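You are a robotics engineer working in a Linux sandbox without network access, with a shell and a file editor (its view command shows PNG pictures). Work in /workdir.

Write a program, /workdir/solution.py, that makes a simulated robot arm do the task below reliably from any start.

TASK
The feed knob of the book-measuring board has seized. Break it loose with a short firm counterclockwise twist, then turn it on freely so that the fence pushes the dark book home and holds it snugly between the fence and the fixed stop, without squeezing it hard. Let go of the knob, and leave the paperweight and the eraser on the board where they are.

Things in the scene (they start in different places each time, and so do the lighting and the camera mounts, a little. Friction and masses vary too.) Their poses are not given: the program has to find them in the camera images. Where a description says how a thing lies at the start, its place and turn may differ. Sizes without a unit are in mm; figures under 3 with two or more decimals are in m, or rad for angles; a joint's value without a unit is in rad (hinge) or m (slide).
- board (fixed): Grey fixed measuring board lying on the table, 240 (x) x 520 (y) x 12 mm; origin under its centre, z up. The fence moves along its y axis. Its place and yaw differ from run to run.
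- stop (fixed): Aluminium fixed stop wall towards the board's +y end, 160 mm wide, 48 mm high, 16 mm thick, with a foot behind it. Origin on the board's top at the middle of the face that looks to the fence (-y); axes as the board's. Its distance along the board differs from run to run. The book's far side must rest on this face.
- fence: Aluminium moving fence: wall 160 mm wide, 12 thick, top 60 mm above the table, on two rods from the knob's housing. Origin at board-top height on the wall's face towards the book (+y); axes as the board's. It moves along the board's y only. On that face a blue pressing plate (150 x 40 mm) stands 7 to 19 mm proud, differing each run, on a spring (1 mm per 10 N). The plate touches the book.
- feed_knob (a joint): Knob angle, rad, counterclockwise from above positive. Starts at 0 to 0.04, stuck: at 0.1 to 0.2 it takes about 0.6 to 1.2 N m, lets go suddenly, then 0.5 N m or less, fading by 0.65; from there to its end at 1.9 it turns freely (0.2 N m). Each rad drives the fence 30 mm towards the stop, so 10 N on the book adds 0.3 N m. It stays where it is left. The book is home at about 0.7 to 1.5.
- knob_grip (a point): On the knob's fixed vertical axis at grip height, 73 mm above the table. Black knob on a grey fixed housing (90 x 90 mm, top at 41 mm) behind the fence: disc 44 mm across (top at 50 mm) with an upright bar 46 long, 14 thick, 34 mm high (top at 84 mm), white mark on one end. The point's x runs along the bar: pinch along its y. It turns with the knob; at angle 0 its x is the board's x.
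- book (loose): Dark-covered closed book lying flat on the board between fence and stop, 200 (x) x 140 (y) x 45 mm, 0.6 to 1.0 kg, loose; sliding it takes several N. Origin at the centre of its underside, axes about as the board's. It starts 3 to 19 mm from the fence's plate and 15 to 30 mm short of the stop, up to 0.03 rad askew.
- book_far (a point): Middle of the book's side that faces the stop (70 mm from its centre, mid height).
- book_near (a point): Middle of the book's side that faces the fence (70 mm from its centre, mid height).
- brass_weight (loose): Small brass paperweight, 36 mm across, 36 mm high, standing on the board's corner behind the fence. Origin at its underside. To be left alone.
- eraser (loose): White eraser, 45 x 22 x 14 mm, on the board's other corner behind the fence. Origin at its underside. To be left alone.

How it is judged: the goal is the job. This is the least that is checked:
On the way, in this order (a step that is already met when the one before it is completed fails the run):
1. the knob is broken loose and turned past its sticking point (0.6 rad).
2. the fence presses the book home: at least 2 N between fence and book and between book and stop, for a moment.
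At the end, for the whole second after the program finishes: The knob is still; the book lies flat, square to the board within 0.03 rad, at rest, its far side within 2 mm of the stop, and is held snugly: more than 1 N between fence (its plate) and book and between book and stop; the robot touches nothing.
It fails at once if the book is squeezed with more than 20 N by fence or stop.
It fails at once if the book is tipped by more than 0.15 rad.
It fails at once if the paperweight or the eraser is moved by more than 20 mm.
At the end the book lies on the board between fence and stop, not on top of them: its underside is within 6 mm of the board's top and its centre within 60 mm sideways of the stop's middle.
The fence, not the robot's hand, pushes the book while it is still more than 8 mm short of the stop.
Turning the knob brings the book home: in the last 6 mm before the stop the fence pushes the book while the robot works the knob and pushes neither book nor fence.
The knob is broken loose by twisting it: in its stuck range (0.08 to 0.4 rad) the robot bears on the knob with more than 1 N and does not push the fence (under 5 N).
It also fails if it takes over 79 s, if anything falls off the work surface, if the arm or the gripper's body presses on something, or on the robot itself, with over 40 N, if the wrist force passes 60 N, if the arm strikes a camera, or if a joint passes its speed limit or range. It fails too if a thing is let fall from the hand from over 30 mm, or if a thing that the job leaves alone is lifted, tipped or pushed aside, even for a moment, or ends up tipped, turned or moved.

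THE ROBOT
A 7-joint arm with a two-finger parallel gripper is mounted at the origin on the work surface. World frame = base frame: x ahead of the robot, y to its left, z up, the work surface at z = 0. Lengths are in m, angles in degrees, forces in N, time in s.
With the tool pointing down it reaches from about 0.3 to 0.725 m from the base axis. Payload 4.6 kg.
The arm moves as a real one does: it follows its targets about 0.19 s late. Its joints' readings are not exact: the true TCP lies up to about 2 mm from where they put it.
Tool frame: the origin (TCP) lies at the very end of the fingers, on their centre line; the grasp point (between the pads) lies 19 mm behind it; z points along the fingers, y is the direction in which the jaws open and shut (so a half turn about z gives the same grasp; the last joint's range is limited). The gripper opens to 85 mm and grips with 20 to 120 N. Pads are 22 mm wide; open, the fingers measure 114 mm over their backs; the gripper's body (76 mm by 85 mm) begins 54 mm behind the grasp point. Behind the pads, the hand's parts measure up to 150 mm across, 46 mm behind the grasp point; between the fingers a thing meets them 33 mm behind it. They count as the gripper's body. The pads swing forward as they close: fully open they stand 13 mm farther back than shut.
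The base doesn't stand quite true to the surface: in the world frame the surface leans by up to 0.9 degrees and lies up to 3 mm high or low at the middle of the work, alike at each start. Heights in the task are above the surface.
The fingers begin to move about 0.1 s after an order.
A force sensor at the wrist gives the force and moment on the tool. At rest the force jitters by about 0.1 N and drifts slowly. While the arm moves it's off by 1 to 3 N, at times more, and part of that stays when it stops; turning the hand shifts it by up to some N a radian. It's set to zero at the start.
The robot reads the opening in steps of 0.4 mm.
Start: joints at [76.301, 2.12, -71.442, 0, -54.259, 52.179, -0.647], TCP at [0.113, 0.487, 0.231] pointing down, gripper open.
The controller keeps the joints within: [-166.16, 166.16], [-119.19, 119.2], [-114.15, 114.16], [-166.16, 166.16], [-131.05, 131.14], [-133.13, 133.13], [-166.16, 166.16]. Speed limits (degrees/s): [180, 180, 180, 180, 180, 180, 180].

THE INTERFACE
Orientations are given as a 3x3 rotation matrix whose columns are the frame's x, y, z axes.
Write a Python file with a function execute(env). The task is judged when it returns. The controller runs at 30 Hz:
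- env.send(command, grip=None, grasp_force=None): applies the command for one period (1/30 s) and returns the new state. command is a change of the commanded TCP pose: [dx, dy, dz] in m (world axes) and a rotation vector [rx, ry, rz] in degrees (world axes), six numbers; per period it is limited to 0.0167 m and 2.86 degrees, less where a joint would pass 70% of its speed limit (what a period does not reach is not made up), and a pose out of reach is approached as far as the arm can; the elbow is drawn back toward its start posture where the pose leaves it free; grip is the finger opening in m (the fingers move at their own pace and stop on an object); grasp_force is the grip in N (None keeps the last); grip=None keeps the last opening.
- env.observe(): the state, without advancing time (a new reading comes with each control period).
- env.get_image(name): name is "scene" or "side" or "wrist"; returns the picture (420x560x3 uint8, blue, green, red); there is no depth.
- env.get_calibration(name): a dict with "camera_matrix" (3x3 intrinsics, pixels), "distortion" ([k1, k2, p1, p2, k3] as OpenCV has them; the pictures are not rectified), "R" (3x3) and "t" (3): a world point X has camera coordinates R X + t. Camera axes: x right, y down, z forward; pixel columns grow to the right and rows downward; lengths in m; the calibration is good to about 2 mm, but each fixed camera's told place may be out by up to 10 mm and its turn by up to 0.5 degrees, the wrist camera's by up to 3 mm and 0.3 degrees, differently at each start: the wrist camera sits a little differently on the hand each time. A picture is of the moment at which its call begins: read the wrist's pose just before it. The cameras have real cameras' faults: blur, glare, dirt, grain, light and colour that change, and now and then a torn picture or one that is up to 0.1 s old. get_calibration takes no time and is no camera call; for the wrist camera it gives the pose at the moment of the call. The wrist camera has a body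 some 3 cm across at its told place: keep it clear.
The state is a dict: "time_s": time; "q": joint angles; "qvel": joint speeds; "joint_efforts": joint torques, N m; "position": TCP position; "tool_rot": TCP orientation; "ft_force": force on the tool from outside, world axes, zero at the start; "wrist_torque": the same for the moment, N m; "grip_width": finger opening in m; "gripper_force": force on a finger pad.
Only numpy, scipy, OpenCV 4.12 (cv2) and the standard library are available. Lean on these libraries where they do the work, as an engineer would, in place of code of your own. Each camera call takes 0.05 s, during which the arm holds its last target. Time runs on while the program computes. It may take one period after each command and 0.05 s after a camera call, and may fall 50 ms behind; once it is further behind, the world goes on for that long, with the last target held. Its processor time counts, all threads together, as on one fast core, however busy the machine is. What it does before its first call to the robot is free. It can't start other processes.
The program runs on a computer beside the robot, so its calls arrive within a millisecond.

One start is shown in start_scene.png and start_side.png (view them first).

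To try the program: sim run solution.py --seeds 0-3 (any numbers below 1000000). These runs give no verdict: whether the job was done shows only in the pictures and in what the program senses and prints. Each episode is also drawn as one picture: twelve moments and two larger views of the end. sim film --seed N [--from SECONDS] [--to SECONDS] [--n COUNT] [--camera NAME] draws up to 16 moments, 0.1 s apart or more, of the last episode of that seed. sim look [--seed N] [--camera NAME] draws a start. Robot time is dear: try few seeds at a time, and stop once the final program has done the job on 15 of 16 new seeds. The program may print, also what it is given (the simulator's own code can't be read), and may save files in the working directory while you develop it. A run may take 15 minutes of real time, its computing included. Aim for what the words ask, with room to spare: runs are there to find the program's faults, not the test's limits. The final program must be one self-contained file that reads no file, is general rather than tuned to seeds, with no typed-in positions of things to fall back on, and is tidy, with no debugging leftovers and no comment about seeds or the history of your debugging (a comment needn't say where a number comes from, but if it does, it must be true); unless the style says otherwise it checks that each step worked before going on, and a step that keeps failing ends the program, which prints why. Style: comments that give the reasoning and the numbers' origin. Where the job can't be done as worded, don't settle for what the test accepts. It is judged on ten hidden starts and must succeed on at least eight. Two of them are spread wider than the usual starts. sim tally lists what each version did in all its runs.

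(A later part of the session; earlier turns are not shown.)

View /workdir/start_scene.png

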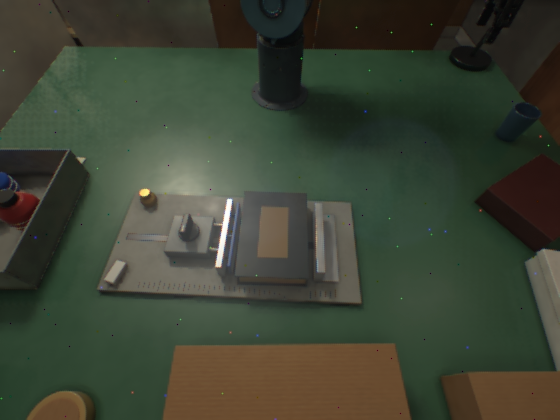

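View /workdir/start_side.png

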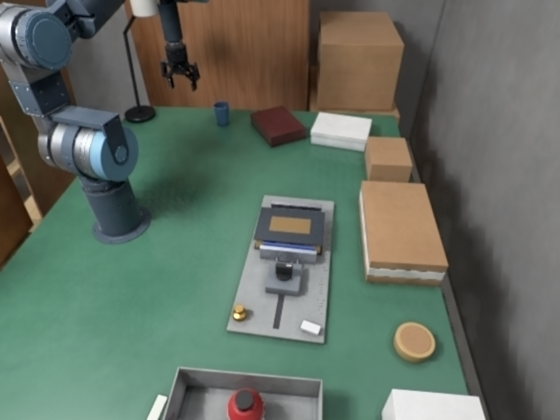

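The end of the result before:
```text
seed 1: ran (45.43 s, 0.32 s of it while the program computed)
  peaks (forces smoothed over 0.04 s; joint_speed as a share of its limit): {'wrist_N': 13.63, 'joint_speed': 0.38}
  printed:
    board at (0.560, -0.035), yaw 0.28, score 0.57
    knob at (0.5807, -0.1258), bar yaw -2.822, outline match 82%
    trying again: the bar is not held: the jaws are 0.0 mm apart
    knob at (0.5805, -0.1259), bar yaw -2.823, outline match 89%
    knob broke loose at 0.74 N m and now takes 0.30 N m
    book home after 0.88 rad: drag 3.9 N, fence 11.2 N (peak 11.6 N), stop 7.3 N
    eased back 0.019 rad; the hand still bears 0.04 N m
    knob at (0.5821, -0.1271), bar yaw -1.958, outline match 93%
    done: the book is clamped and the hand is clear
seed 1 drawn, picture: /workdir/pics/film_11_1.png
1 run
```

```bash
cd /workdir; sim run solution.py --seeds 100-103 | tee d/final_a.txt
```

```text
seed 100: ran (39.71 s, 0.33 s of it while the program computed)
  peaks (forces smoothed over 0.04 s; joint_speed as a share of its limit): {'wrist_N': 9.17, 'joint_speed': 0.37}
  printed:
    board at (0.465, -0.110), yaw -0.24, score 0.69
    knob at (0.4449, -0.1974), bar yaw -0.255, outline match 86%
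    knob broke loose at 0.72 N m and now takes 0.29 N m
    book home after 1.33 rad: drag 3.3 N, fence 11.1 N (peak 11.4 N), stop 7.8 N
    eased back 0.015 rad; the hand still bears 0.03 N m
    knob at (0.4444, -0.1981), bar yaw 1.092, outline match 86%
    done: the book is clamped and the hand is clear
seed 101: ran (40.2 s, 0.32 s of it while the program computed)
  peaks (forces smoothed over 0.04 s; joint_speed as a share of its limit): {'wrist_N': 14.92, 'joint_speed': 0.37}
  printed:
    board at (0.520, -0.055), yaw 0.00, score 0.65
    knob at (0.5254, -0.1442), bar yaw 0.077, outline match 85%
    knob broke loose at 0.83 N m and now takes 0.24 N m
    book home after 1.35 rad: drag 4.4 N, fence 11.0 N (peak 11.1 N), stop 6.6 N
    eased back 0.015 rad; the hand still bears 0.04 N m
    knob at (0.5266, -0.1437), bar yaw 1.428, outline match 78%
    done: the book is clamped and the hand is clear
seed 102: ran (38.11 s, 0.33 s of it while the program computed)
  peaks (forces smoothed over 0.04 s; joint_speed as a share of its limit): {'wrist_N': 17.37, 'joint_speed': 0.37}
  printed:
    board at (0.490, -0.045), yaw -0.10, score 0.69
    knob at (0.4796, -0.1338), bar yaw -0.079, outline match 79%
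    knob broke loose at 0.74 N m and now takes 0.23 N m
    book home after 1.26 rad: drag 3.4 N, fence 10.9 N (peak 11.2 N), stop 7.6 N
    eased back 0.014 rad; the hand still bears 0.04 N m
    knob at (0.4809, -0.1298), bar yaw 1.220, outline match 71%
    done: the book is clamped and the hand is clear
seed 103: ran (34.63 s, 0.31 s of it while the program computed)
  peaks (forces smoothed over 0.04 s; joint_speed as a share of its limit): {'wrist_N': 16.67, 'joint_speed': 0.37}
  printed:
    board at (0.550, -0.065), yaw 0.24, score 0.64
    knob at (0.5823, -0.1721), bar yaw 0.209, outline match 80%
    knob broke loose at 0.74 N m and now takes 0.27 N m
    book home after 1.06 rad: drag 2.2 N, fence 10.5 N (peak 11.2 N), stop 8.3 N
    eased back 0.015 rad; the hand still bears 0.04 N m
    knob at (0.5839, -0.1720), bar yaw 1.292, outline match 78%
    done: the book is clamped and the hand is clear
seed 100 drawn, picture: /workdir/pics/film_15_100.png
seed 101 drawn, picture: /workdir/pics/film_15_101.png
seed 102 drawn, picture: /workdir/pics/film_15_102.png
seed 103 drawn, picture: /workdir/pics/film_15_103.png
4 run
```

View /workdir/pics/film_15_101.png

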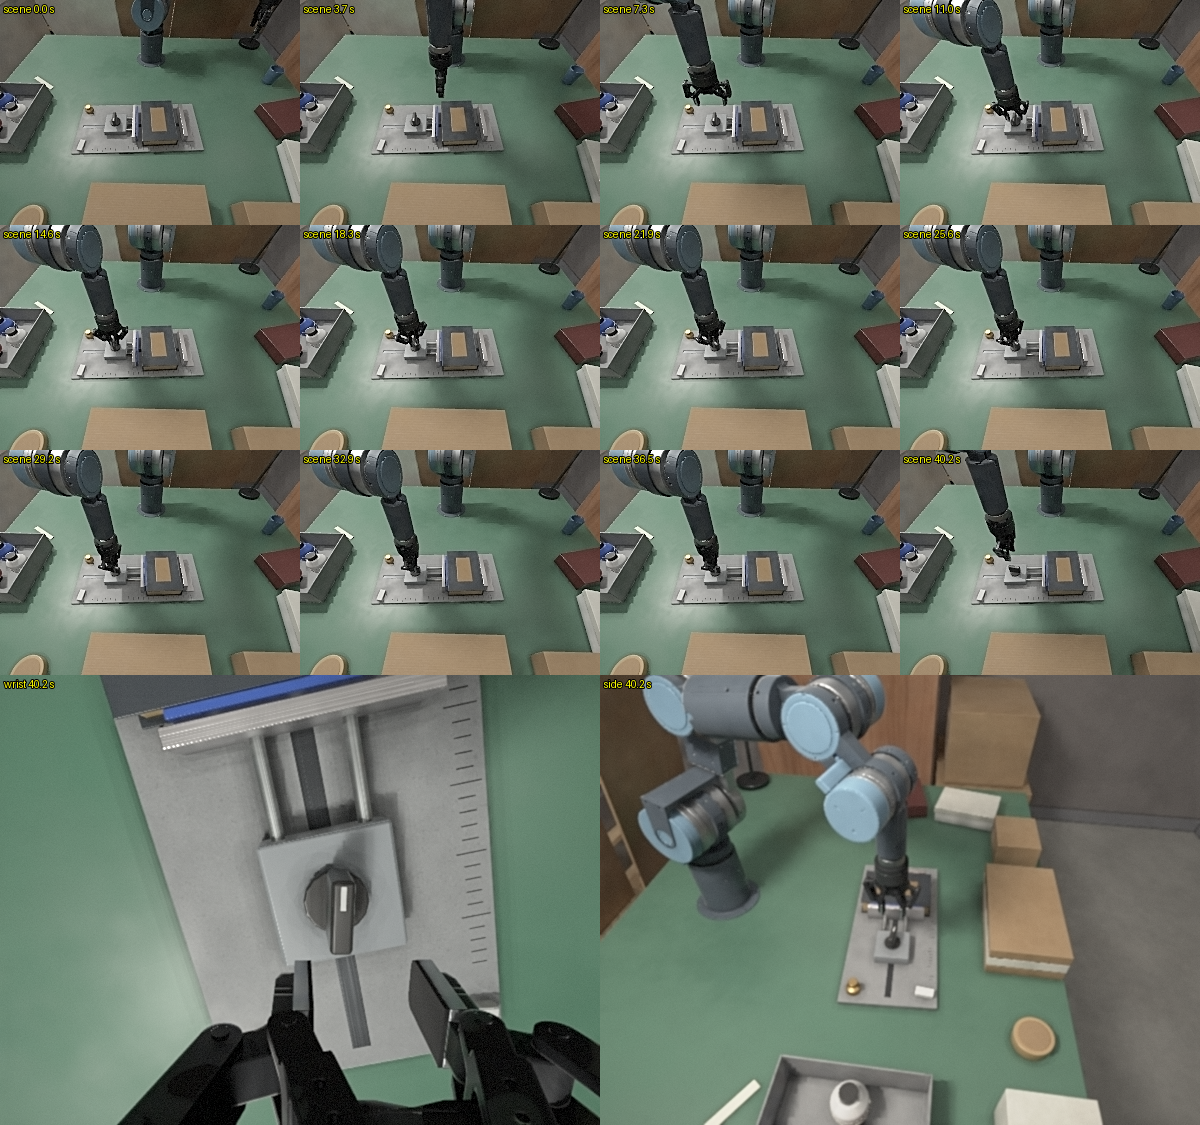

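```bash
cd /workdir; sim run solution.py --seeds 104-109 | tee d/final_b.txt; if ! grep -q -E 'stopped|trying again|Traceback' d/final_b.txt; then sim run solution.py --seeds 110-115 | tee d/final_c.txt; fi
```

```text
seed 104: ran (40.63 s, 0.32 s of it while the program computed)
  peaks (forces smoothed over 0.04 s; joint_speed as a share of its limit): {'wrist_N': 18.11, 'joint_speed': 0.37}
  printed:
    board at (0.535, -0.080), yaw -0.24, score 0.68
    knob at (0.5225, -0.1760), bar yaw -0.209, outline match 94%
    knob broke loose at 0.76 N m and now takes 0.22 N m
    book home after 1.38 rad: drag 3.0 N, fence 10.8 N (peak 11.0 N), stop 7.8 N
    eased back 0.014 rad; the hand still bears 0.05 N m
    knob at (0.5231, -0.1744), bar yaw 1.165, outline match 76%
    done: the book is clamped and the hand is clear
seed 105: ran (35.08 s, 0.33 s of it while the program computed)
  peaks (forces smoothed over 0.04 s; joint_speed as a share of its limit): {'wrist_N': 9.85, 'joint_speed': 0.37}
  printed:
    board at (0.605, 0.055), yaw 0.00, score 0.75
    knob at (0.6089, -0.0342), bar yaw 0.018, outline match 90%
    knob broke loose at 0.80 N m and now takes 0.29 N m
    book home after 1.09 rad: drag 3.5 N, fence 11.2 N (peak 11.5 N), stop 7.7 N
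    eased back 0.019 rad; the hand still bears 0.05 N m
    knob at (0.6122, -0.0333), bar yaw 1.162, outline match 76%
    done: the book is clamped and the hand is clear
seed 106: ran (37.55 s, 0.33 s of it while the program computed)
  peaks (forces smoothed over 0.04 s; joint_speed as a share of its limit): {'wrist_N': 9.04, 'joint_speed': 0.37}
  printed:
    board at (0.610, -0.125), yaw 0.00, score 0.63
    knob at (0.6133, -0.2172), bar yaw -0.032, outline match 94%
    knob broke loose at 0.72 N m and now takes 0.22 N m
    book home after 1.19 rad: drag 4.4 N, fence 10.9 N (peak 11.2 N), stop 6.4 N
    eased back 0.016 rad; the hand still bears 0.04 N m
    knob at (0.6140, -0.2159), bar yaw 1.185, outline match 96%
    done: the book is clamped and the hand is clear
seed 107: ran (30.07 s, 0.33 s of it while the program computed)
  peaks (forces smoothed over 0.04 s; joint_speed as a share of its limit): {'wrist_N': 13.52, 'joint_speed': 0.37}
  printed:
    board at (0.450, 0.060), yaw 0.14, score 0.59
    knob at (0.4607, -0.0303), bar yaw 0.170, outline match 74%
    knob broke loose at 0.72 N m and now takes 0.27 N m
    book home after 0.88 rad: drag 2.5 N, fence 10.8 N (peak 11.0 N), stop 8.3 N
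    eased back 0.015 rad; the hand still bears 0.03 N m
    knob at (0.4616, -0.0287), bar yaw 1.071, outline match 92%
    done: the book is clamped and the hand is clear
seed 108: ran (29.67 s, 0.33 s of it while the program computed)
  peaks (forces smoothed over 0.04 s; joint_speed as a share of its limit): {'wrist_N': 16.37, 'joint_speed': 0.37}
  printed:
    board at (0.480, -0.040), yaw -0.10, score 0.56
    knob at (0.4777, -0.1369), bar yaw -0.088, outline match 85%
    knob broke loose at 0.72 N m and now takes 0.32 N m
    book home after 0.83 rad: drag 4.0 N, fence 11.5 N (peak 11.7 N), stop 7.4 N
    eased back 0.017 rad; the hand still bears 0.05 N m
    knob at (0.4774, -0.1372), bar yaw 0.773, outline match 84%
    done: the book is clamped and the hand is clear
seed 109: ran (30.81 s, 0.33 s of it while the program computed)
  peaks (forces smoothed over 0.04 s; joint_speed as a share of its limit): {'wrist_N': 11.63, 'joint_speed': 0.37}
  printed:
    board at (0.485, 0.075), yaw -0.10, score 0.75
    knob at (0.4762, -0.0291), bar yaw -0.081, outline match 83%
    knob broke loose at 0.76 N m and now takes 0.27 N m
    book home after 0.91 rad: drag 2.3 N, fence 11.3 N (peak 11.7 N), stop 9.0 N
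    eased back 0.018 rad; the hand still bears 0.05 N m
    knob at (0.4826, -0.0278), bar yaw 0.812, outline match 67%
    done: the book is clamped and the hand is clear
seed 104 drawn, picture: /workdir/pics/film_21_104.png
seed 105 drawn, picture: /workdir/pics/film_21_105.png
seed 106 drawn, picture: /workdir/pics/film_21_106.png
seed 107 drawn, picture: /workdir/pics/film_21_107.png
seed 108 drawn, picture: /workdir/pics/film_21_108.png
seed 109 drawn, picture: /workdir/pics/film_21_109.png
6 run
seed 110: ran (36.28 s, 0.33 s of it while the program computed)
  peaks (forces smoothed over 0.04 s; joint_speed as a share of its limit): {'wrist_N': 10.44, 'joint_speed': 0.37}
  printed:
    board at (0.625, -0.065), yaw 0.00, score 0.69
    knob at (0.6218, -0.1566), bar yaw 0.012, outline match 87%
    knob broke loose at 0.79 N m and now takes 0.29 N m
    book home after 1.13 rad: drag 2.6 N, fence 11.2 N (peak 11.5 N), stop 8.6 N
    eased back 0.019 rad; the hand still bears 0.04 N m
    knob at (0.6221, -0.1554), bar yaw 1.176, outline match 74%
    done: the book is clamped and the hand is clear
seed 111: ran (32.9 s, 0.32 s of it while the program computed)
  peaks (forces smoothed over 0.04 s; joint_speed as a share of its limit): {'wrist_N': 9.2, 'joint_speed': 0.37}
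  printed:
    board at (0.595, 0.065), yaw 0.10, score 0.42
    knob at (0.6093, -0.0322), bar yaw 0.124, outline match 81%
    knob broke loose at 0.69 N m and now takes 0.30 N m
    book home after 0.99 rad: drag 3.6 N, fence 11.3 N (peak 11.6 N), stop 7.7 N
    eased back 0.016 rad; the hand still bears 0.04 N m
    knob at (0.6123, -0.0282), bar yaw 1.096, outline match 59%
    done: the book is clamped and the hand is clear
seed 112: ran (32.03 s, 0.32 s of it while the program computed)
  peaks (forces smoothed over 0.04 s; joint_speed as a share of its limit): {'wrist_N': 11.37, 'joint_speed': 0.37}
  printed:
    board at (0.475, 0.065), yaw 0.00, score 0.48
    knob at (0.4739, -0.0270), bar yaw 0.044, outline match 86%
    knob broke loose at 0.75 N m and now takes 0.30 N m
    book home after 0.98 rad: drag 3.7 N, fence 11.1 N (peak 11.3 N), stop 7.4 N
    eased back 0.015 rad; the hand still bears 0.03 N m
    knob at (0.4765, -0.0266), bar yaw 1.071, outline match 81%
    done: the book is clamped and the hand is clear
seed 113: ran (42.17 s, 0.32 s of it while the program computed)
  peaks (forces smoothed over 0.04 s; joint_speed as a share of its limit): {'wrist_N': 20.88, 'joint_speed': 0.37}
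  printed:
    board at (0.590, -0.005), yaw 0.07, score 0.56
    knob at (0.6033, -0.1025), bar yaw 0.021, outline match 60%
    knob broke loose at 0.76 N m and now takes 0.32 N m
    book home after 1.45 rad: drag 3.7 N, fence 10.9 N (peak 11.1 N), stop 7.2 N
    eased back 0.014 rad; the hand still bears 0.03 N m
    knob at (0.6027, -0.0968), bar yaw 1.491, outline match 88%
    done: the book is clamped and the hand is clear
seed 114: ran (37.53 s, 0.31 s of it while the program computed)
  peaks (forces smoothed over 0.04 s; joint_speed as a share of its limit): {'wrist_N': 11.37, 'joint_speed': 0.37}
  printed:
    board at (0.510, -0.125), yaw 0.28, score 0.62
    knob at (0.5412, -0.2262), bar yaw 0.322, outline match 83%
    knob broke loose at 0.76 N m and now takes 0.30 N m
    book home after 1.21 rad: drag 3.5 N, fence 11.1 N (peak 11.4 N), stop 7.6 N
    eased back 0.014 rad; the hand still bears 0.03 N m
    knob at (0.5414, -0.2252), bar yaw 1.573, outline match 81%
    done: the book is clamped and the hand is clear
seed 115: ran (35.27 s, 0.32 s of it while the program computed)
  peaks (forces smoothed over 0.04 s; joint_speed as a share of its limit): {'wrist_N': 13.05, 'joint_speed': 0.37}
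  printed:
    board at (0.545, -0.085), yaw 0.21, score 0.79
    knob at (0.5580, -0.1680), bar yaw 0.206, outline match 79%
    knob broke loose at 0.72 N m and now takes 0.27 N m
    book home after 1.08 rad: drag 2.7 N, fence 11.2 N (peak 11.6 N), stop 8.5 N
    eased back 0.019 rad; the hand still bears 0.04 N m
    knob at (0.5589, -0.1644), bar yaw 1.318, outline match 88%
    done: the book is clamped and the hand is clear
seed 110 drawn, picture: /workdir/pics/film_27_110.png
seed 111 drawn, picture: /workdir/pics/film_27_111.png
seed 112 drawn, picture: /workdir/pics/film_27_112.png
seed 113 drawn, picture: /workdir/pics/film_27_113.png
seed 114 drawn, picture: /workdir/pics/film_27_114.png
seed 115 drawn, picture: /workdir/pics/film_27_115.png
6 run
```

```bash
cd /workdir; python3 -c "
import cv2,glob,numpy as np
T=[]
for s in range(100,116):
    im=cv2.imread(glob.glob(f'pics/film_*_{s}.png')[0])
    t=np.vstack([cv2.resize(im[y+80:y+195,x+35:x+245],None,fx=2.3,fy=2.3,interpolation=cv2.INTER_CUBIC) for x,y in((0,0),(900,450))])
    cv2.putText(t,str(s),(5,20),0,.7,(0,255,255),2);T.append(t)
cv2.imwrite('m.png',np.vstack([np.hstack(T[i:i+4]) for i in range(0,16,4)]))"; sim tally; cat solution.py
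```

View /workdir/m.png

```text
version 1, p0.py: 1 runs, on seeds 0; peak wrist force 0 N, highest fall 0 mm, largest shift of a thing to be left alone 0 mm
version 2, p1.py: 3 runs, on seeds 0-2; peak wrist force 1 N, highest fall 0 mm, largest shift of a thing to be left alone 0 mm
version 3, p2.py: 2 runs, on seeds 0-1; peak wrist force 21 N, highest fall 0 mm, largest shift of a thing to be left alone 0 mm
version 4, p3.py: 2 runs, on seeds 4-5; peak wrist force 16 N, highest fall 0 mm, largest shift of a thing to be left alone 0 mm
version 5, p3.py: 2 runs, on seeds 5-6; peak wrist force 22 N, highest fall 0 mm, largest shift of a thing to be left alone 0 mm
version 6, p4.py: 1 runs, on seeds 1; peak wrist force 14 N, highest fall 0 mm, largest shift of a thing to be left alone 0 mm
version 7, solution.py as it stands: 16 runs, on seeds 100-115; peak wrist force 21 N, highest fall 0 mm, largest shift of a thing to be left alone 0 mm
"""Free the seized feed knob and wind the fence on until the book is snug.

1. The two fixed cameras find the board and, roughly, the knob on it.
2. The wrist camera fits the knob's outline from two sides.
3. The hand pinches the bar from above and twists the knob loose.
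4. It turns on slowly until the wrist torque shows that the book is clamped.
5. It eases off until the knob holds by itself, lets go, rises, and looks
   whether the knob stayed where it was left.

Units are m, rad, N and s. "Given" marks figures from the task description.
"""
import cv2
import numpy as np
from scipy.ndimage import map_coordinates
from scipy.optimize import least_squares
from scipy.spatial.transform import Rotation

DT = 1 / 30
UP = np.array([0.0, 0.0, 1.0])

# Geometry (given); heights are above the table.
BOARD_HALF = (0.120, 0.260)
BOARD_TOP = 0.012
HOUSING_TOP = 0.041
DISC_RADIUS, DISC_TOP = 0.022, 0.050
BAR_HALF, BAR_TOP = (0.023, 0.007), 0.084

# The feed (given).
FREE_TORQUE = 0.2       # N m to turn the knob with no load
LEAD = 0.030            # m of fence travel per rad, hence also N m per N
SPRING = 300.0          # N per rad once the book is home: 10 N per mm of the lead
KNOB_END = 1.9

# Fingertips 10 mm over the disc: room for the table's and the arm's height
# errors, while 24 mm of the bar are still between the pads.
TIP_HEIGHT = DISC_TOP + 0.010
# From here the knob is mid-picture, with the tips 66 mm over the bar.
LOOK_HEIGHT = 0.150
# 13 mm of room on each side of the bar, and well clear of the fence.
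OPENING = 0.040
# The 1.2 N m breakaway across 22 mm pads needs 55 N; take about twice that.
GRIP_FORCE = 110.0
LIGHT_GRIP = 20.0       # the gripper's least

# The quick twist ends past the stuck range (0.4) but short of the earliest
# home (18 mm of gaps, 0.6), even from a start at 0.04.
TWIST_ANGLE, TWIST_SPEED = 0.45, 0.4
# At this speed the arm's 0.19 s lag loads the spring by about 3 N more after
# the order to stop.
FEED_SPEED = 0.05
# So an order to stop at 8.5 N ends near 11 N, mid-way between 2 and 20 N.
STOP_PUSH = 8.5
# For a book that drags hard the order waits for this much over its drag ...
STOP_RISE = 4.0
# ... but never for more than this, which would end near 17 N.
MAX_PUSH = 14.0


class StepFailed(Exception):
    """A step did not work; the message says why."""


def attempt(step, tries=3):
    """Run step(number of the try) until it works; the last failure is passed on."""
    for n in range(tries - 1):
        try:
            return step(n)
        except StepFailed as why:
            print(f"trying again: {why}")
    return step(tries - 1)


def turn_z(angle):
    return Rotation.from_euler("z", angle).as_matrix()


# ---------------------------------------------------------------- vision

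class View:
    """A picture with its calibration, taken while the arm stands still."""

    def __init__(self, env, name):
        cal = env.get_calibration(name)
        self.K, self.dist, self.R, self.t = (
            np.asarray(cal[k], float) for k in ("camera_matrix", "distortion", "R", "t"))
        # The median of three drops a torn or stale frame; the spatial median
        # drops hot pixels.
        frames = np.median([env.get_image(name) for _ in range(3)], axis=0)
        bgr = cv2.medianBlur(frames.astype(np.uint8), 3).astype(np.float32)
        self.grey = bgr.mean(axis=2)
        # Ratios and logarithms hardly change with the exposure; the added 10
        # keeps the grain in black areas from being blown up.
        self.log_grey = np.log(self.grey + 10)
        self.greenness = (bgr[..., 1] - (bgr[..., 0] + bgr[..., 2]) / 2) / (self.grey + 10)

    def project(self, points, shift=0.0):
        """Pixels of world points; shift corrects the camera's place, in its own axes.

        OpenCV's lens model, written out because cv2.projectPoints also builds
        a Jacobian, which is wasted time on whole maps.
        """
        cam = points @ self.R.T + self.t + shift
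        x, y = cam[..., 0] / cam[..., 2], cam[..., 1] / cam[..., 2]
        k1, k2, p1, p2, k3 = self.dist
        r2 = x * x + y * y
        radial = 1 + r2 * (k1 + r2 * (k2 + r2 * k3))
        u = x * radial + 2 * p1 * x * y + p2 * (r2 + 2 * x * x)
        v = y * radial + 2 * p2 * x * y + p1 * (r2 + 2 * y * y)
        return np.stack([u, v], axis=-1) * self.K.diagonal()[:2] + self.K[:2, 2]

    def top_down(self, layer, points):
        """One of this view's layers, sampled on a grid of world points."""
        return cv2.remap(layer, self.project(points).astype(np.float32), None,
                         cv2.INTER_LINEAR, borderMode=cv2.BORDER_REPLICATE)


def grid(half_x, half_y, cell):
    """Level grid of 3-D points about the origin."""
    xs, ys = (np.arange(-round(h / cell), round(h / cell) + 1) * cell for h in (half_x, half_y))
    x, y = np.meshgrid(xs, ys, indexing="ij")
    return np.dstack([x, y, np.zeros_like(x)])


def contrast(picture, outer, inner):
    """At every cell, the mean under the outer mask less that under the inner."""
    kernel = outer / outer.sum() - inner / inner.sum()
    return cv2.filter2D(picture, -1, kernel.astype(np.float32))


def find_board(views):
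    """Centre and yaw (within a half turn) of the grey rectangle on the green table."""
    cell = 0.005
    # The map covers the arm's reach in front of the base.
    points = grid(0.45, 0.72, cell) + [0.5, 0.0, BOARD_TOP]
    # Capping the greenness lets table paled by glare count like the rest of it.
    green = np.mean([np.clip(v.top_down(v.greenness, points) / 0.15, 0, 1) for v in views], axis=0)
    patch = grid(0.32, 0.32, cell)
    found = []
    for yaw in np.radians(np.arange(-90, 90, 2)):
        outside = (np.abs((patch @ turn_z(yaw))[..., :2]) - BOARD_HALF).max(axis=2)
        rim = np.abs(outside) < 0.025
        score = contrast(green, rim & (outside > 0), rim & (outside < 0))
        found.append((score.max(), points.reshape(-1, 3)[score.argmax()], yaw))
    score, centre, yaw = max(found, key=lambda f: f[0])
    if score < 0.25:        # the board scores about 0.5 or more
        raise StepFailed(f"no board seen (score {score:.2f})")
    print(f"board at ({centre[0]:.3f}, {centre[1]:.3f}), yaw {yaw:.2f}, score {score:.2f}")
    return centre, yaw


def find_dark_disc(views, centre, yaw, reach):
    """Foot of the knob's axis, roughly: the best dark spot with light all round it.

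    It is sought within `reach` (x, y) of `centre`, in axes turned by `yaw`.
    """
    cell, margin = 0.002, 0.044
    local = grid(reach[0] + margin, reach[1] + margin, cell)
    points = local @ turn_z(yaw).T + [centre[0], centre[1], DISC_TOP]
    picture = np.mean([v.top_down(v.log_grey, points) for v in views], axis=0)
    x, y, _ = np.moveaxis(grid(margin, margin, cell), 2, 0)
    radius = np.hypot(x, y)
    disc = radius < 0.8 * DISC_RADIUS
    housing = (radius > 1.3 * DISC_RADIUS) & (radius < margin)
    # The weakest of four sides counts, which rules out slots and the book's edges.
    sides = (x > abs(y), -x > abs(y), y > abs(x), -y > abs(x))
    score = np.min([contrast(picture, housing & side, disc) for side in sides], axis=0)
    score[(np.abs(local[..., :2]) > reach).any(axis=2)] = -np.inf
    if score.max() < 0.15:      # black on grey is far more than 15 % darker
        raise StepFailed(f"no knob seen (contrast {score.max():.2f})")
    return points.reshape(-1, 3)[score.argmax()] - DISC_TOP * UP


def knob_edges():
    """Points on the edges of disc and bar with their tangents, and each part's corners."""
    a = np.linspace(0, 2 * np.pi, 72, endpoint=False)
    circle = np.stack([np.cos(a), np.sin(a), 0 * a], axis=1)
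    points = [DISC_RADIUS * circle + z * UP for z in (HOUSING_TOP, DISC_TOP)]
    tangents = [np.cross(UP, circle)] * 2
    disc = np.vstack(points)
    plan = np.array([[1, 1, 0], [-1, 1, 0], [-1, -1, 0], [1, -1, 0]]) * [*BAR_HALF, 0]
    top, foot = plan + BAR_TOP * UP, plan + DISC_TOP * UP
    for start, end in [*zip(top, np.roll(top, 1, axis=0)), *zip(top, foot)]:
        length = np.linalg.norm(end - start)
        line = np.linspace(start, end, round(length / 0.002))[1:-1]
        points.append(line)
        tangents.append(np.tile((end - start) / length, (len(line), 1)))
    return np.vstack(points), np.vstack(tangents), (disc, np.vstack([top, foot]))


KNOB_POINTS, KNOB_TANGENTS, KNOB_PARTS = knob_edges()


def knob_pixels(view, fit, points):
    """Pixels of knob points; fit = foot of the axis (3), bar yaw, camera shift (3), inset."""
    return view.project(points @ turn_z(fit[3]).T + fit[:3], fit[4:7])


def match_outline(view, fit, reach):
    """Pair the model's outline with the sharpest dark-to-light step within `reach` pixels."""
    pixels = knob_pixels(view, fit, KNOB_POINTS)
    along = knob_pixels(view, fit, KNOB_POINTS + 1e-4 * KNOB_TANGENTS) - pixels
    normals = along[:, ::-1] * [1, -1] / np.linalg.norm(along, axis=1, keepdims=True)
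    hulls = [cv2.convexHull(knob_pixels(view, fit, p).astype(np.float32)) for p in KNOB_PARTS]

    def covered(spots):
        return np.array([any(cv2.pointPolygonTest(h, s, False) > 0 for h in hulls)
                         for s in spots.tolist()], int)

    # An edge is on the outline if the knob lies on just one side of it.
    outward = covered(pixels - 0.3 * normals) - covered(pixels + 0.3 * normals)
    on = outward != 0
    pixels, normals = pixels[on], normals[on] * outward[on, None]
    steps = np.arange(-reach, reach + 0.1, 0.25)
    spots = pixels[:, None] + steps[:, None] * normals[:, None]
    outer, inner = (map_coordinates(view.grey, (spots + s * normals[:, None]).T[::-1],
                                    order=1, mode="nearest").T for s in (0.8, -0.8))
    seen = pixels + steps[(outer - inner).argmax(axis=1), None] * normals
    return KNOB_POINTS[on], seen, normals


def fit_knob(views, foot, yaw):
    """Refine the foot of the knob's axis and the bar's yaw on wrist views.

    The camera's mounting error turns with the hand and the knob does not, so
    views a quarter turn apart tell one from the other. Rounded edges and bloom
    draw the outline in; that inset is fitted too, lest it pass for distance.
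    """
    fit = np.r_[foot, yaw, np.zeros(4)]

    def misses(trial):
        return np.concatenate([((knob_pixels(v, trial, p) - seen) * n).sum(axis=1) - trial[7]
                               for v, (p, seen, n) in zip(views, matches)])

    def residuals(trial):
        # Table height and camera place are given as good to about 3 mm. The
        # outline's points share their errors, so this counts like ten of them.
        return np.r_[misses(trial), np.repeat(trial[[2, 4, 5, 6]] / 0.003, 10)]

    for reach in (10, 7, 5, 5):
        matches = [match_outline(v, fit, reach) for v in views]
        fit = least_squares(residuals, fit, loss="soft_l1", f_scale=0.7, x_scale="jac").x
    share = np.mean(np.abs(misses(fit)) < 1.5)
    # Shadows and highlights spoil up to a third of a true outline, and by
    # chance about a third of a false one lies within 1.5 of the 5 pixels.
    if share < 0.5:
        raise StepFailed(f"the knob's outline does not fit ({share:.0%} of it matches)")
    print(f"knob at ({fit[0]:.4f}, {fit[1]:.4f}), bar yaw {fit[3]:.3f}, outline match {share:.0%}")
    return fit[:3], fit[3]


# ---------------------------------------------------------------- motion

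def pointing_down(yaw):
    """Tool orientation with the fingers down and the tool's x at `yaw`."""
    return turn_z(yaw) @ np.diag([1.0, -1.0, -1.0])


class Arm:
    """Keeps the commanded pose (a position and a yaw) and the force sensor's zero."""

    def __init__(self, env):
        self.env = env
        self.state = env.observe()
        self.position = np.array(self.state["position"])
        start = np.asarray(self.state["tool_rot"])
        self.yaw = np.arctan2(start[1, 0], start[0, 0])
        self.zero = np.zeros(6)

    @property
    def wrench(self):
        return np.r_[self.state["ft_force"], self.state["wrist_torque"]] - self.zero

    def step(self, shift=(0.0, 0.0, 0.0), turn=0.0, **grip):
        self.position = self.position + shift
        self.yaw += turn
        self.state = self.env.send(np.r_[shift, 0, 0, np.degrees(turn)], **grip)

    def comply(self, turn_speed=0.0, **grip):
        """One period on the knob: turn, and yield so as to stay on its fixed axis."""
        force = self.wrench[:3]
        if np.linalg.norm(force) > 40:      # two thirds of the wrist's limit
            raise StepFailed(f"the knob pushes back with {np.linalg.norm(force):.0f} N")
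        # The first 3 N may be the sensor's error. 0.1 mm/s per N is slow enough
        # for a stiff arm that lags.
        self.step(1e-4 * (force - np.clip(force, -3, 3)) * DT, turn_speed * DT, **grip)

    def wait(self, seconds):
        """Stand still; returns the mean wrench."""
        wrenches = []
        for _ in range(round(seconds / DT)):
            self.step()
            wrenches.append(self.wrench)
        return np.mean(wrenches, axis=0)

    def tare(self):
        self.zero = self.zero + self.wait(0.3)

    def move(self, position, yaw, speed=0.3, max_force=15.0):
        """Straight move with a gentle start and stop; fails on contact or if it ends off target."""
        shift, turn = position - self.position, yaw - self.yaw
        # The cosine profile peaks at pi/2 times its mean speed; 1.2 rad/s is
        # 80 % of what the controller passes on.
        seconds = max(0.5, np.pi / 2 * max(np.linalg.norm(shift) / speed, abs(turn) / 1.2))
        done = (1 - np.cos(np.linspace(0, np.pi, round(seconds / DT) + 1))) / 2
        limit = np.linalg.norm(self.wrench[:3]) + max_force
        for part in np.diff(done):
            self.step(part * shift, part * turn)
            if np.linalg.norm(self.wrench[:3]) > limit:
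                raise StepFailed(f"the hand met something at {self.position.round(3)}")
        self.wait(0.45)     # over twice the arm's lag
        off = np.linalg.norm(self.state["position"] - position)
        askew = Rotation.from_matrix(self.state["tool_rot"] @ pointing_down(yaw).T).magnitude()
        if off > 0.003 or askew > 0.02:
            raise StepFailed(f"the arm ended {off * 1e3:.0f} mm, {askew:.2f} rad off its target")


# ---------------------------------------------------------------- the job

def survey(env):
    """Rough foot of the knob's axis, and the hand's yaw for the pinch."""
    views = [View(env, "scene"), View(env, "side")]
    centre, yaw = find_board(views)
    # The knob is somewhere on the board's centre line.
    foot = find_dark_disc(views, centre, yaw, (0.02, BOARD_HALF[1] - 0.045))
    # The last joint stands at about (bearing of the hand - yaw) and ends at
    # -166 degrees. Of the two equal grasps take one that leaves it the knob's
    # whole range.
    if yaw + KNOB_END - np.arctan2(foot[1], foot[0]) > np.radians(164):
        yaw -= np.pi
    return foot, yaw


def locate_knob(arm, foot, yaw, height):
    """Look at the knob across its bar, then along it."""
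    views = []
    for turn in (np.pi / 2, 0.0):
        arm.move(foot + height * UP, yaw + turn)
        views.append(View(arm.env, "wrist"))
    # 40 mm is well over the fixed cameras' error.
    return fit_knob(views, find_dark_disc(views, foot, yaw, (0.04, 0.04)), yaw)


def check_hold(arm):
    """The jaws must lie flat on the bar; the pads give by about 2 mm."""
    width = arm.state["grip_width"]
    if abs(width - 2 * BAR_HALF[1]) > 0.004:
        raise StepFailed(f"the bar is not held: the jaws are {width * 1e3:.1f} mm apart")


def pinch(arm, foot, yaw):
    """Come down astride the bar, centre on it with a light grip, then grip hard."""
    arm.step(grip=OPENING, grasp_force=LIGHT_GRIP)
    arm.move(foot + (BAR_TOP + 0.015) * UP, yaw)
    arm.tare()
    arm.move(foot + TIP_HEIGHT * UP, yaw, speed=0.04, max_force=8.0)
    arm.tare()
    # Slow over the last few mm, as one pad meets the bar before the other.
    for width in np.r_[np.linspace(OPENING, 0.021, 10), np.linspace(0.021, 0.010, 40)]:
        arm.comply(grip=width)
    for force in np.linspace(LIGHT_GRIP, GRIP_FORCE, 25):
        arm.comply(grip=0.0, grasp_force=force)
    for _ in range(10):
        arm.comply()
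    check_hold(arm)


def let_go(arm):
    """Open slowly and rise straight up, so that the knob is not nudged."""
    # The first 3 mm, in which the pads unload, take most of a second.
    shut = arm.state["grip_width"]
    for width in np.r_[np.linspace(shut, shut + 0.003, 25), np.linspace(shut + 0.003, OPENING, 12)]:
        arm.step(grip=width)
    arm.wait(0.3)
    if arm.state["grip_width"] < OPENING - 0.005:
        raise StepFailed("the fingers do not open")
    arm.move(np.r_[arm.position[:2], max(arm.position[2], LOOK_HEIGHT)], arm.yaw, speed=0.12)


def take_knob(arm, foot, yaw, height):
    """Locate and pinch the knob; a failure leaves the hand clear for another try."""
    foot, yaw = locate_knob(arm, foot, yaw, height)
    try:
        pinch(arm, foot, yaw)
    except StepFailed:
        let_go(arm)
        raise
    return foot, yaw


def knob_torque(arm):
    """The knob's resistance to a counterclockwise turn."""
    return -arm.wrench[5]


def fence_push(arm):
    """The fence's force on the book, as the torque tells it while feeding."""
    return (knob_torque(arm) - FREE_TORQUE) / LEAD


def break_loose(arm):
    """A short firm twist through the stuck range."""
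    peak = 0.0
    for _ in range(round(TWIST_ANGLE / TWIST_SPEED / DT)):
        arm.comply(TWIST_SPEED)
        peak = max(peak, knob_torque(arm))
        if peak > 2.2:      # nearly twice the given breakaway, and all the pads can hold
            raise StepFailed(f"the knob does not give at {peak:.2f} N m")
    # The arm catches up at feed speed, so that the knob never stands.
    for _ in range(12):
        arm.comply(FEED_SPEED)
    check_hold(arm)
    if knob_torque(arm) > 0.7:      # a freed knob's 0.5 plus the book's drag
        raise StepFailed(f"the knob still takes {knob_torque(arm):.2f} N m after the twist")
    print(f"knob broke loose at {peak:.2f} N m and now takes {knob_torque(arm):.2f} N m")


def feed_home(arm, start_yaw):
    """Turn on until the push climbs above the book's drag and stays there; returns it."""
    pushes = [fence_push(arm)]
    while arm.yaw - start_yaw < KNOB_END - 0.1:     # the knob's end would feel like home
        arm.comply(FEED_SPEED)
        check_hold(arm)
        pushes.append(fence_push(arm))
        # The climb lasts under half a second, so the median of 2 s is the drag.
        drag = np.median(pushes[-60:])
        wanted = np.clip(drag + STOP_RISE, STOP_PUSH, MAX_PUSH)
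        if np.mean(pushes[-2:]) < wanted:
            continue
        # A loaded spring keeps the torque up at a standstill; a passing snag does not.
        standing = []
        for _ in range(24):
            arm.comply()
            standing.append(fence_push(arm))
        held = np.mean(standing[-10:])
        if held > wanted:
            if held - drag < 2.0:
                raise StepFailed(f"the feed drags with {drag:.1f} N, too much to feel the stop")
            print(f"book home after {arm.yaw - start_yaw:.2f} rad: drag {drag:.1f} N, "
                  f"fence {held:.1f} N (peak {max(standing):.1f} N), stop {held - drag:.1f} N")
            return held
    raise StepFailed("the knob is near its end and the book has not met the stop")


def hand_over(arm, push):
    """Ease back until the knob's own friction bears the spring.

    That friction holds about 7 N (0.2 N m). Dropped under more, the knob would
    spring back, and could overshoot and leave the book slack.
    """
    home = arm.yaw
    while knob_torque(arm) > 0.06:      # the arm's lag takes off most of the rest
        if push - SPRING * (home - arm.yaw) < 2.0:      # hardly any clamp would be left
            raise StepFailed("the knob does not hold by itself")
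        arm.comply(-0.015)
    arm.wait(0.3)
    print(f"eased back {home - arm.yaw:.3f} rad; the hand still bears {knob_torque(arm):.2f} N m")


def check_knob_stayed(arm, foot):
    """Seen from above, the bar must still lie along the hand that left it."""
    _, yaw = fit_knob([View(arm.env, "wrist")], foot, arm.yaw)
    if abs(yaw - arm.yaw) > 0.12:       # one view gives the yaw to about 0.05
        raise StepFailed(f"the knob is {yaw - arm.yaw:.2f} rad from where it was left")


def execute(env):
    arm = Arm(env)
    try:
        rough = attempt(lambda n: survey(env))
        # Each new try looks from higher up, which moves glare and dirt off the knob.
        foot, yaw = attempt(lambda n: take_knob(arm, *rough, LOOK_HEIGHT + 0.03 * n))
        try:
            break_loose(arm)
            push = feed_home(arm, yaw)
            hand_over(arm, push)
        finally:
            let_go(arm)
        attempt(lambda n: check_knob_stayed(arm, foot))
    except StepFailed as why:
        print(f"stopped: {why}")
    else:
        print("done: the book is clamped and the hand is clear")
```

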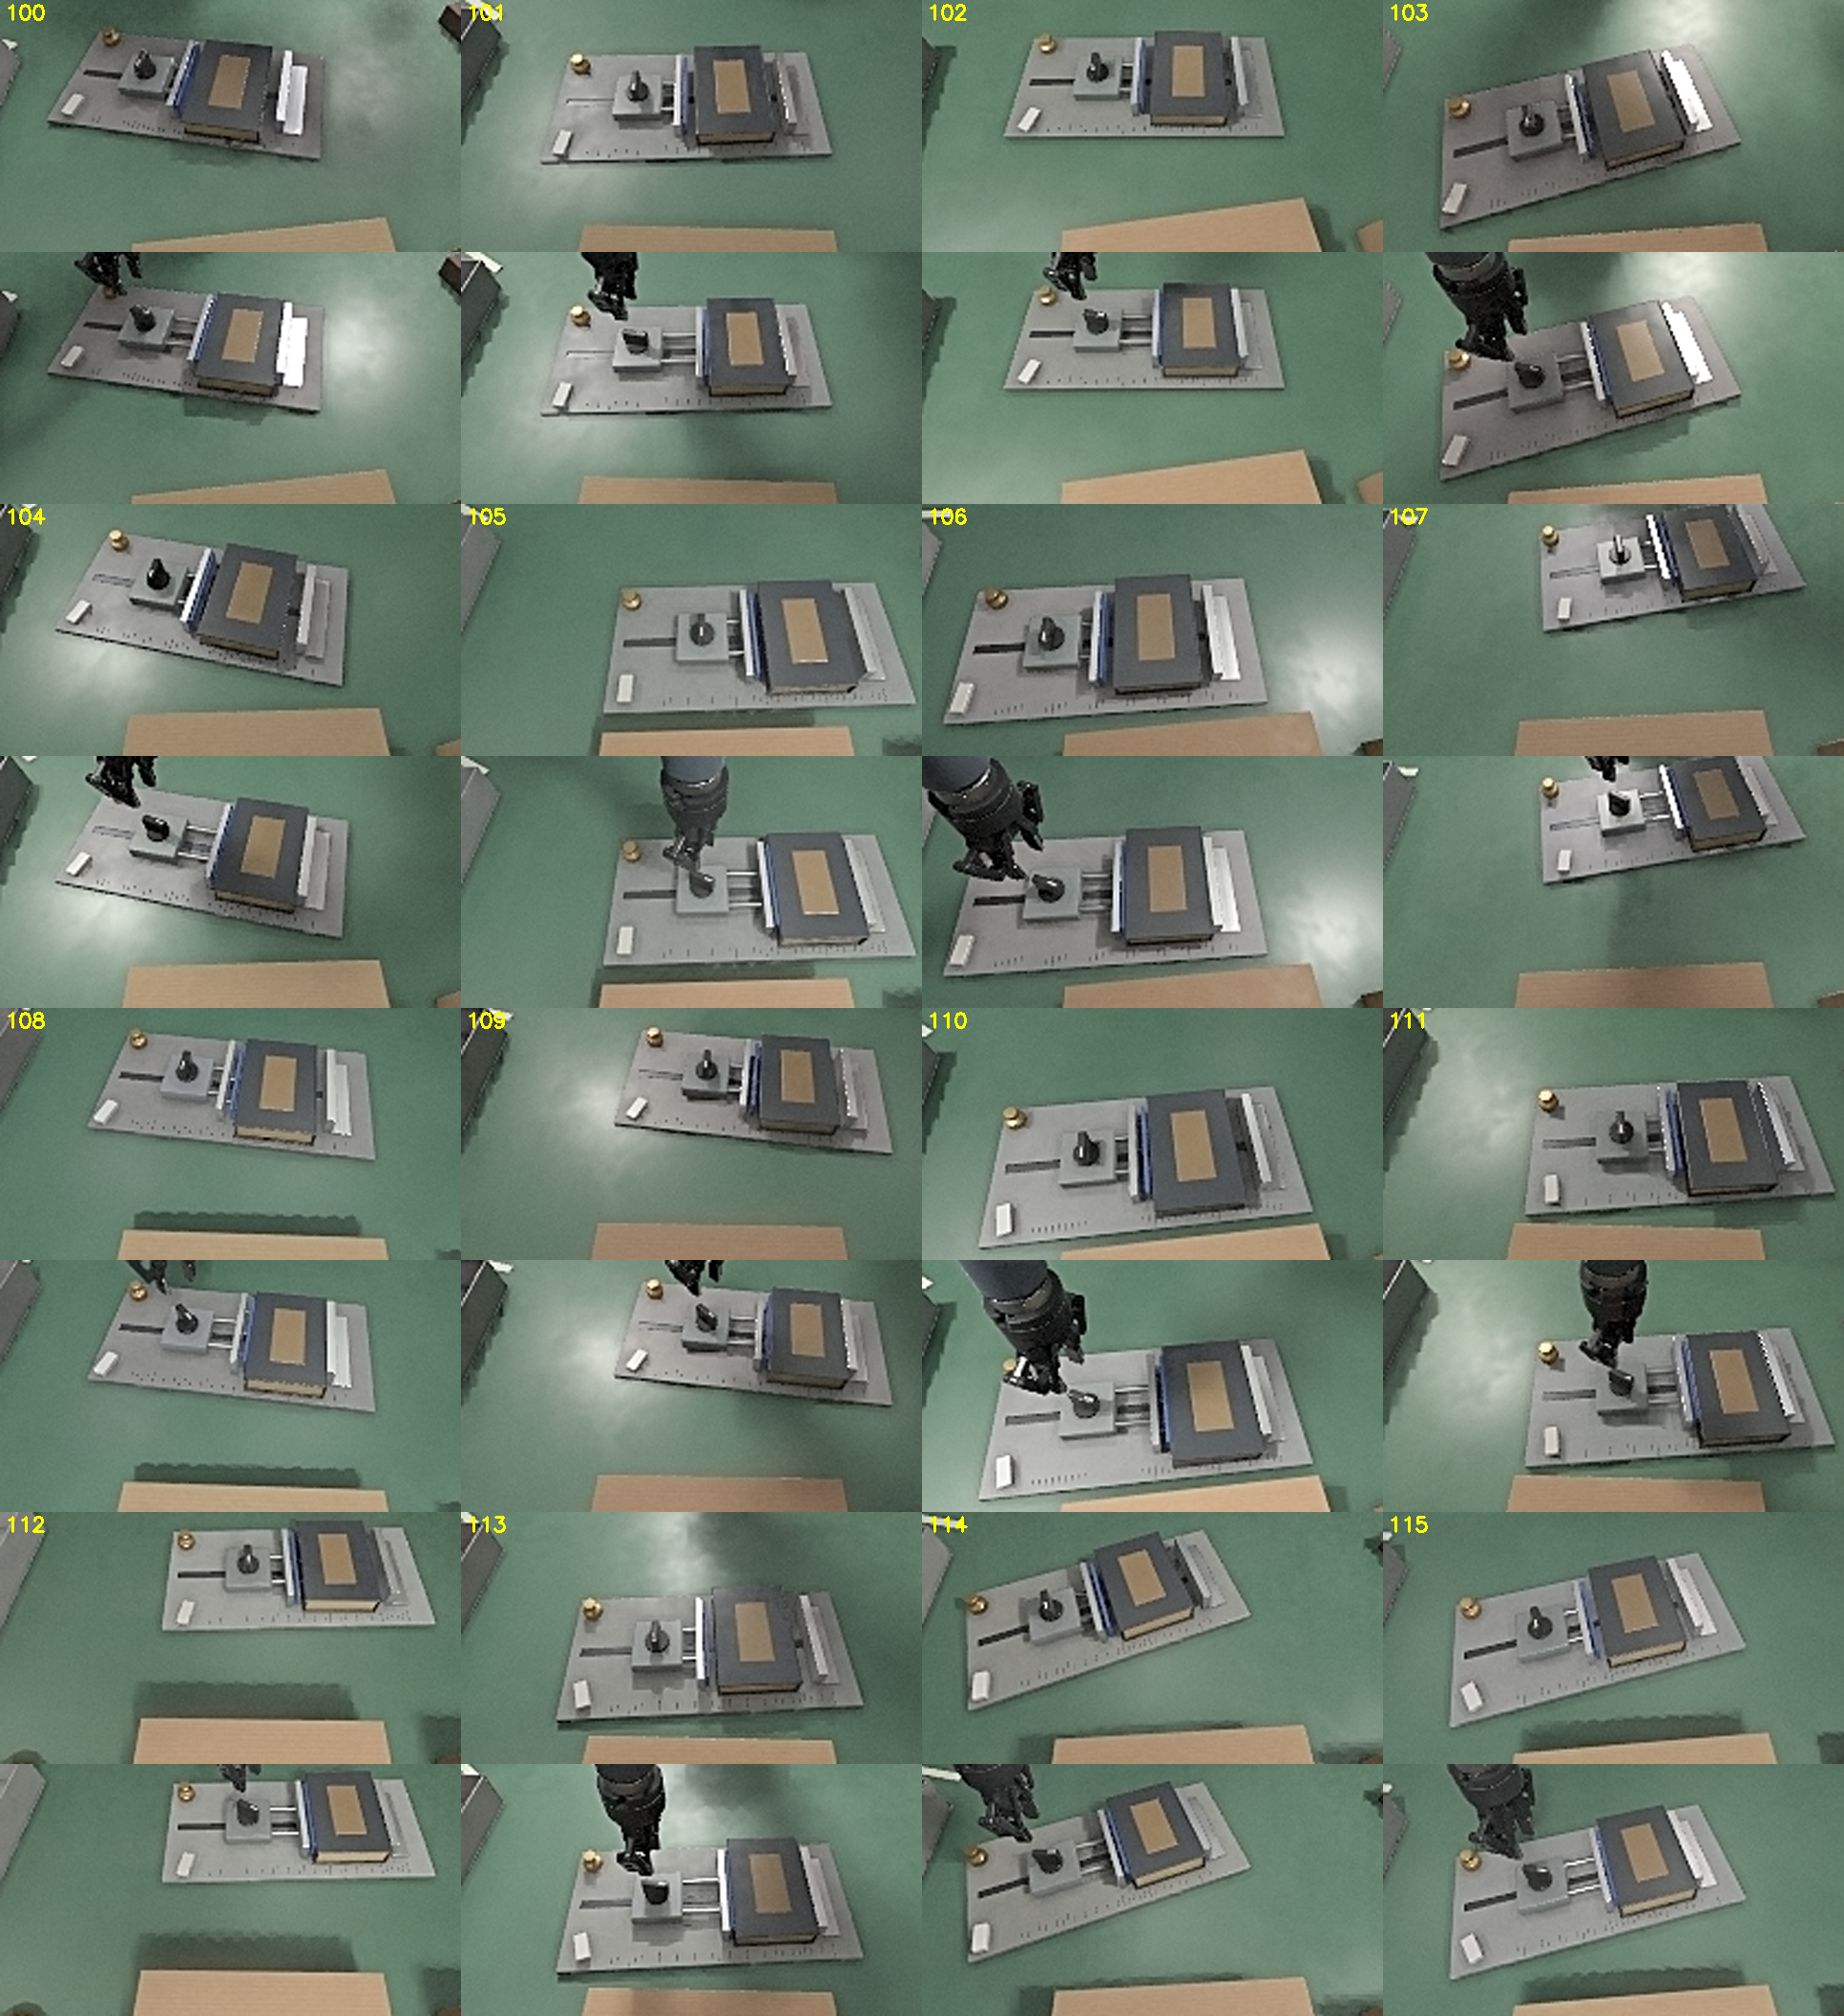

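```bash
cd /workdir; python3 - <<'E'
import ast
a=open('solution.py').read()
b=a.replace("the board scores about 0.5 or more","the board scores about 0.4 to 0.8").replace("spoil up to a third of a true outline","spoil up to about 40 % of a true outline")
assert a!=b and ast.dump(ast.parse(a))==ast.dump(ast.parse(b))
open('solution.py','w').write(b);print('comments only')
E
mkdir -p dev; mv p[0-4].py t.py t2.py t3.py v.py plot.py wrap.txt m.png m2.png d dev/; rm -rf __pycache__; ls
```

```text
comments only
dev
pics
solution.py
start_scene.png
start_side.png
```

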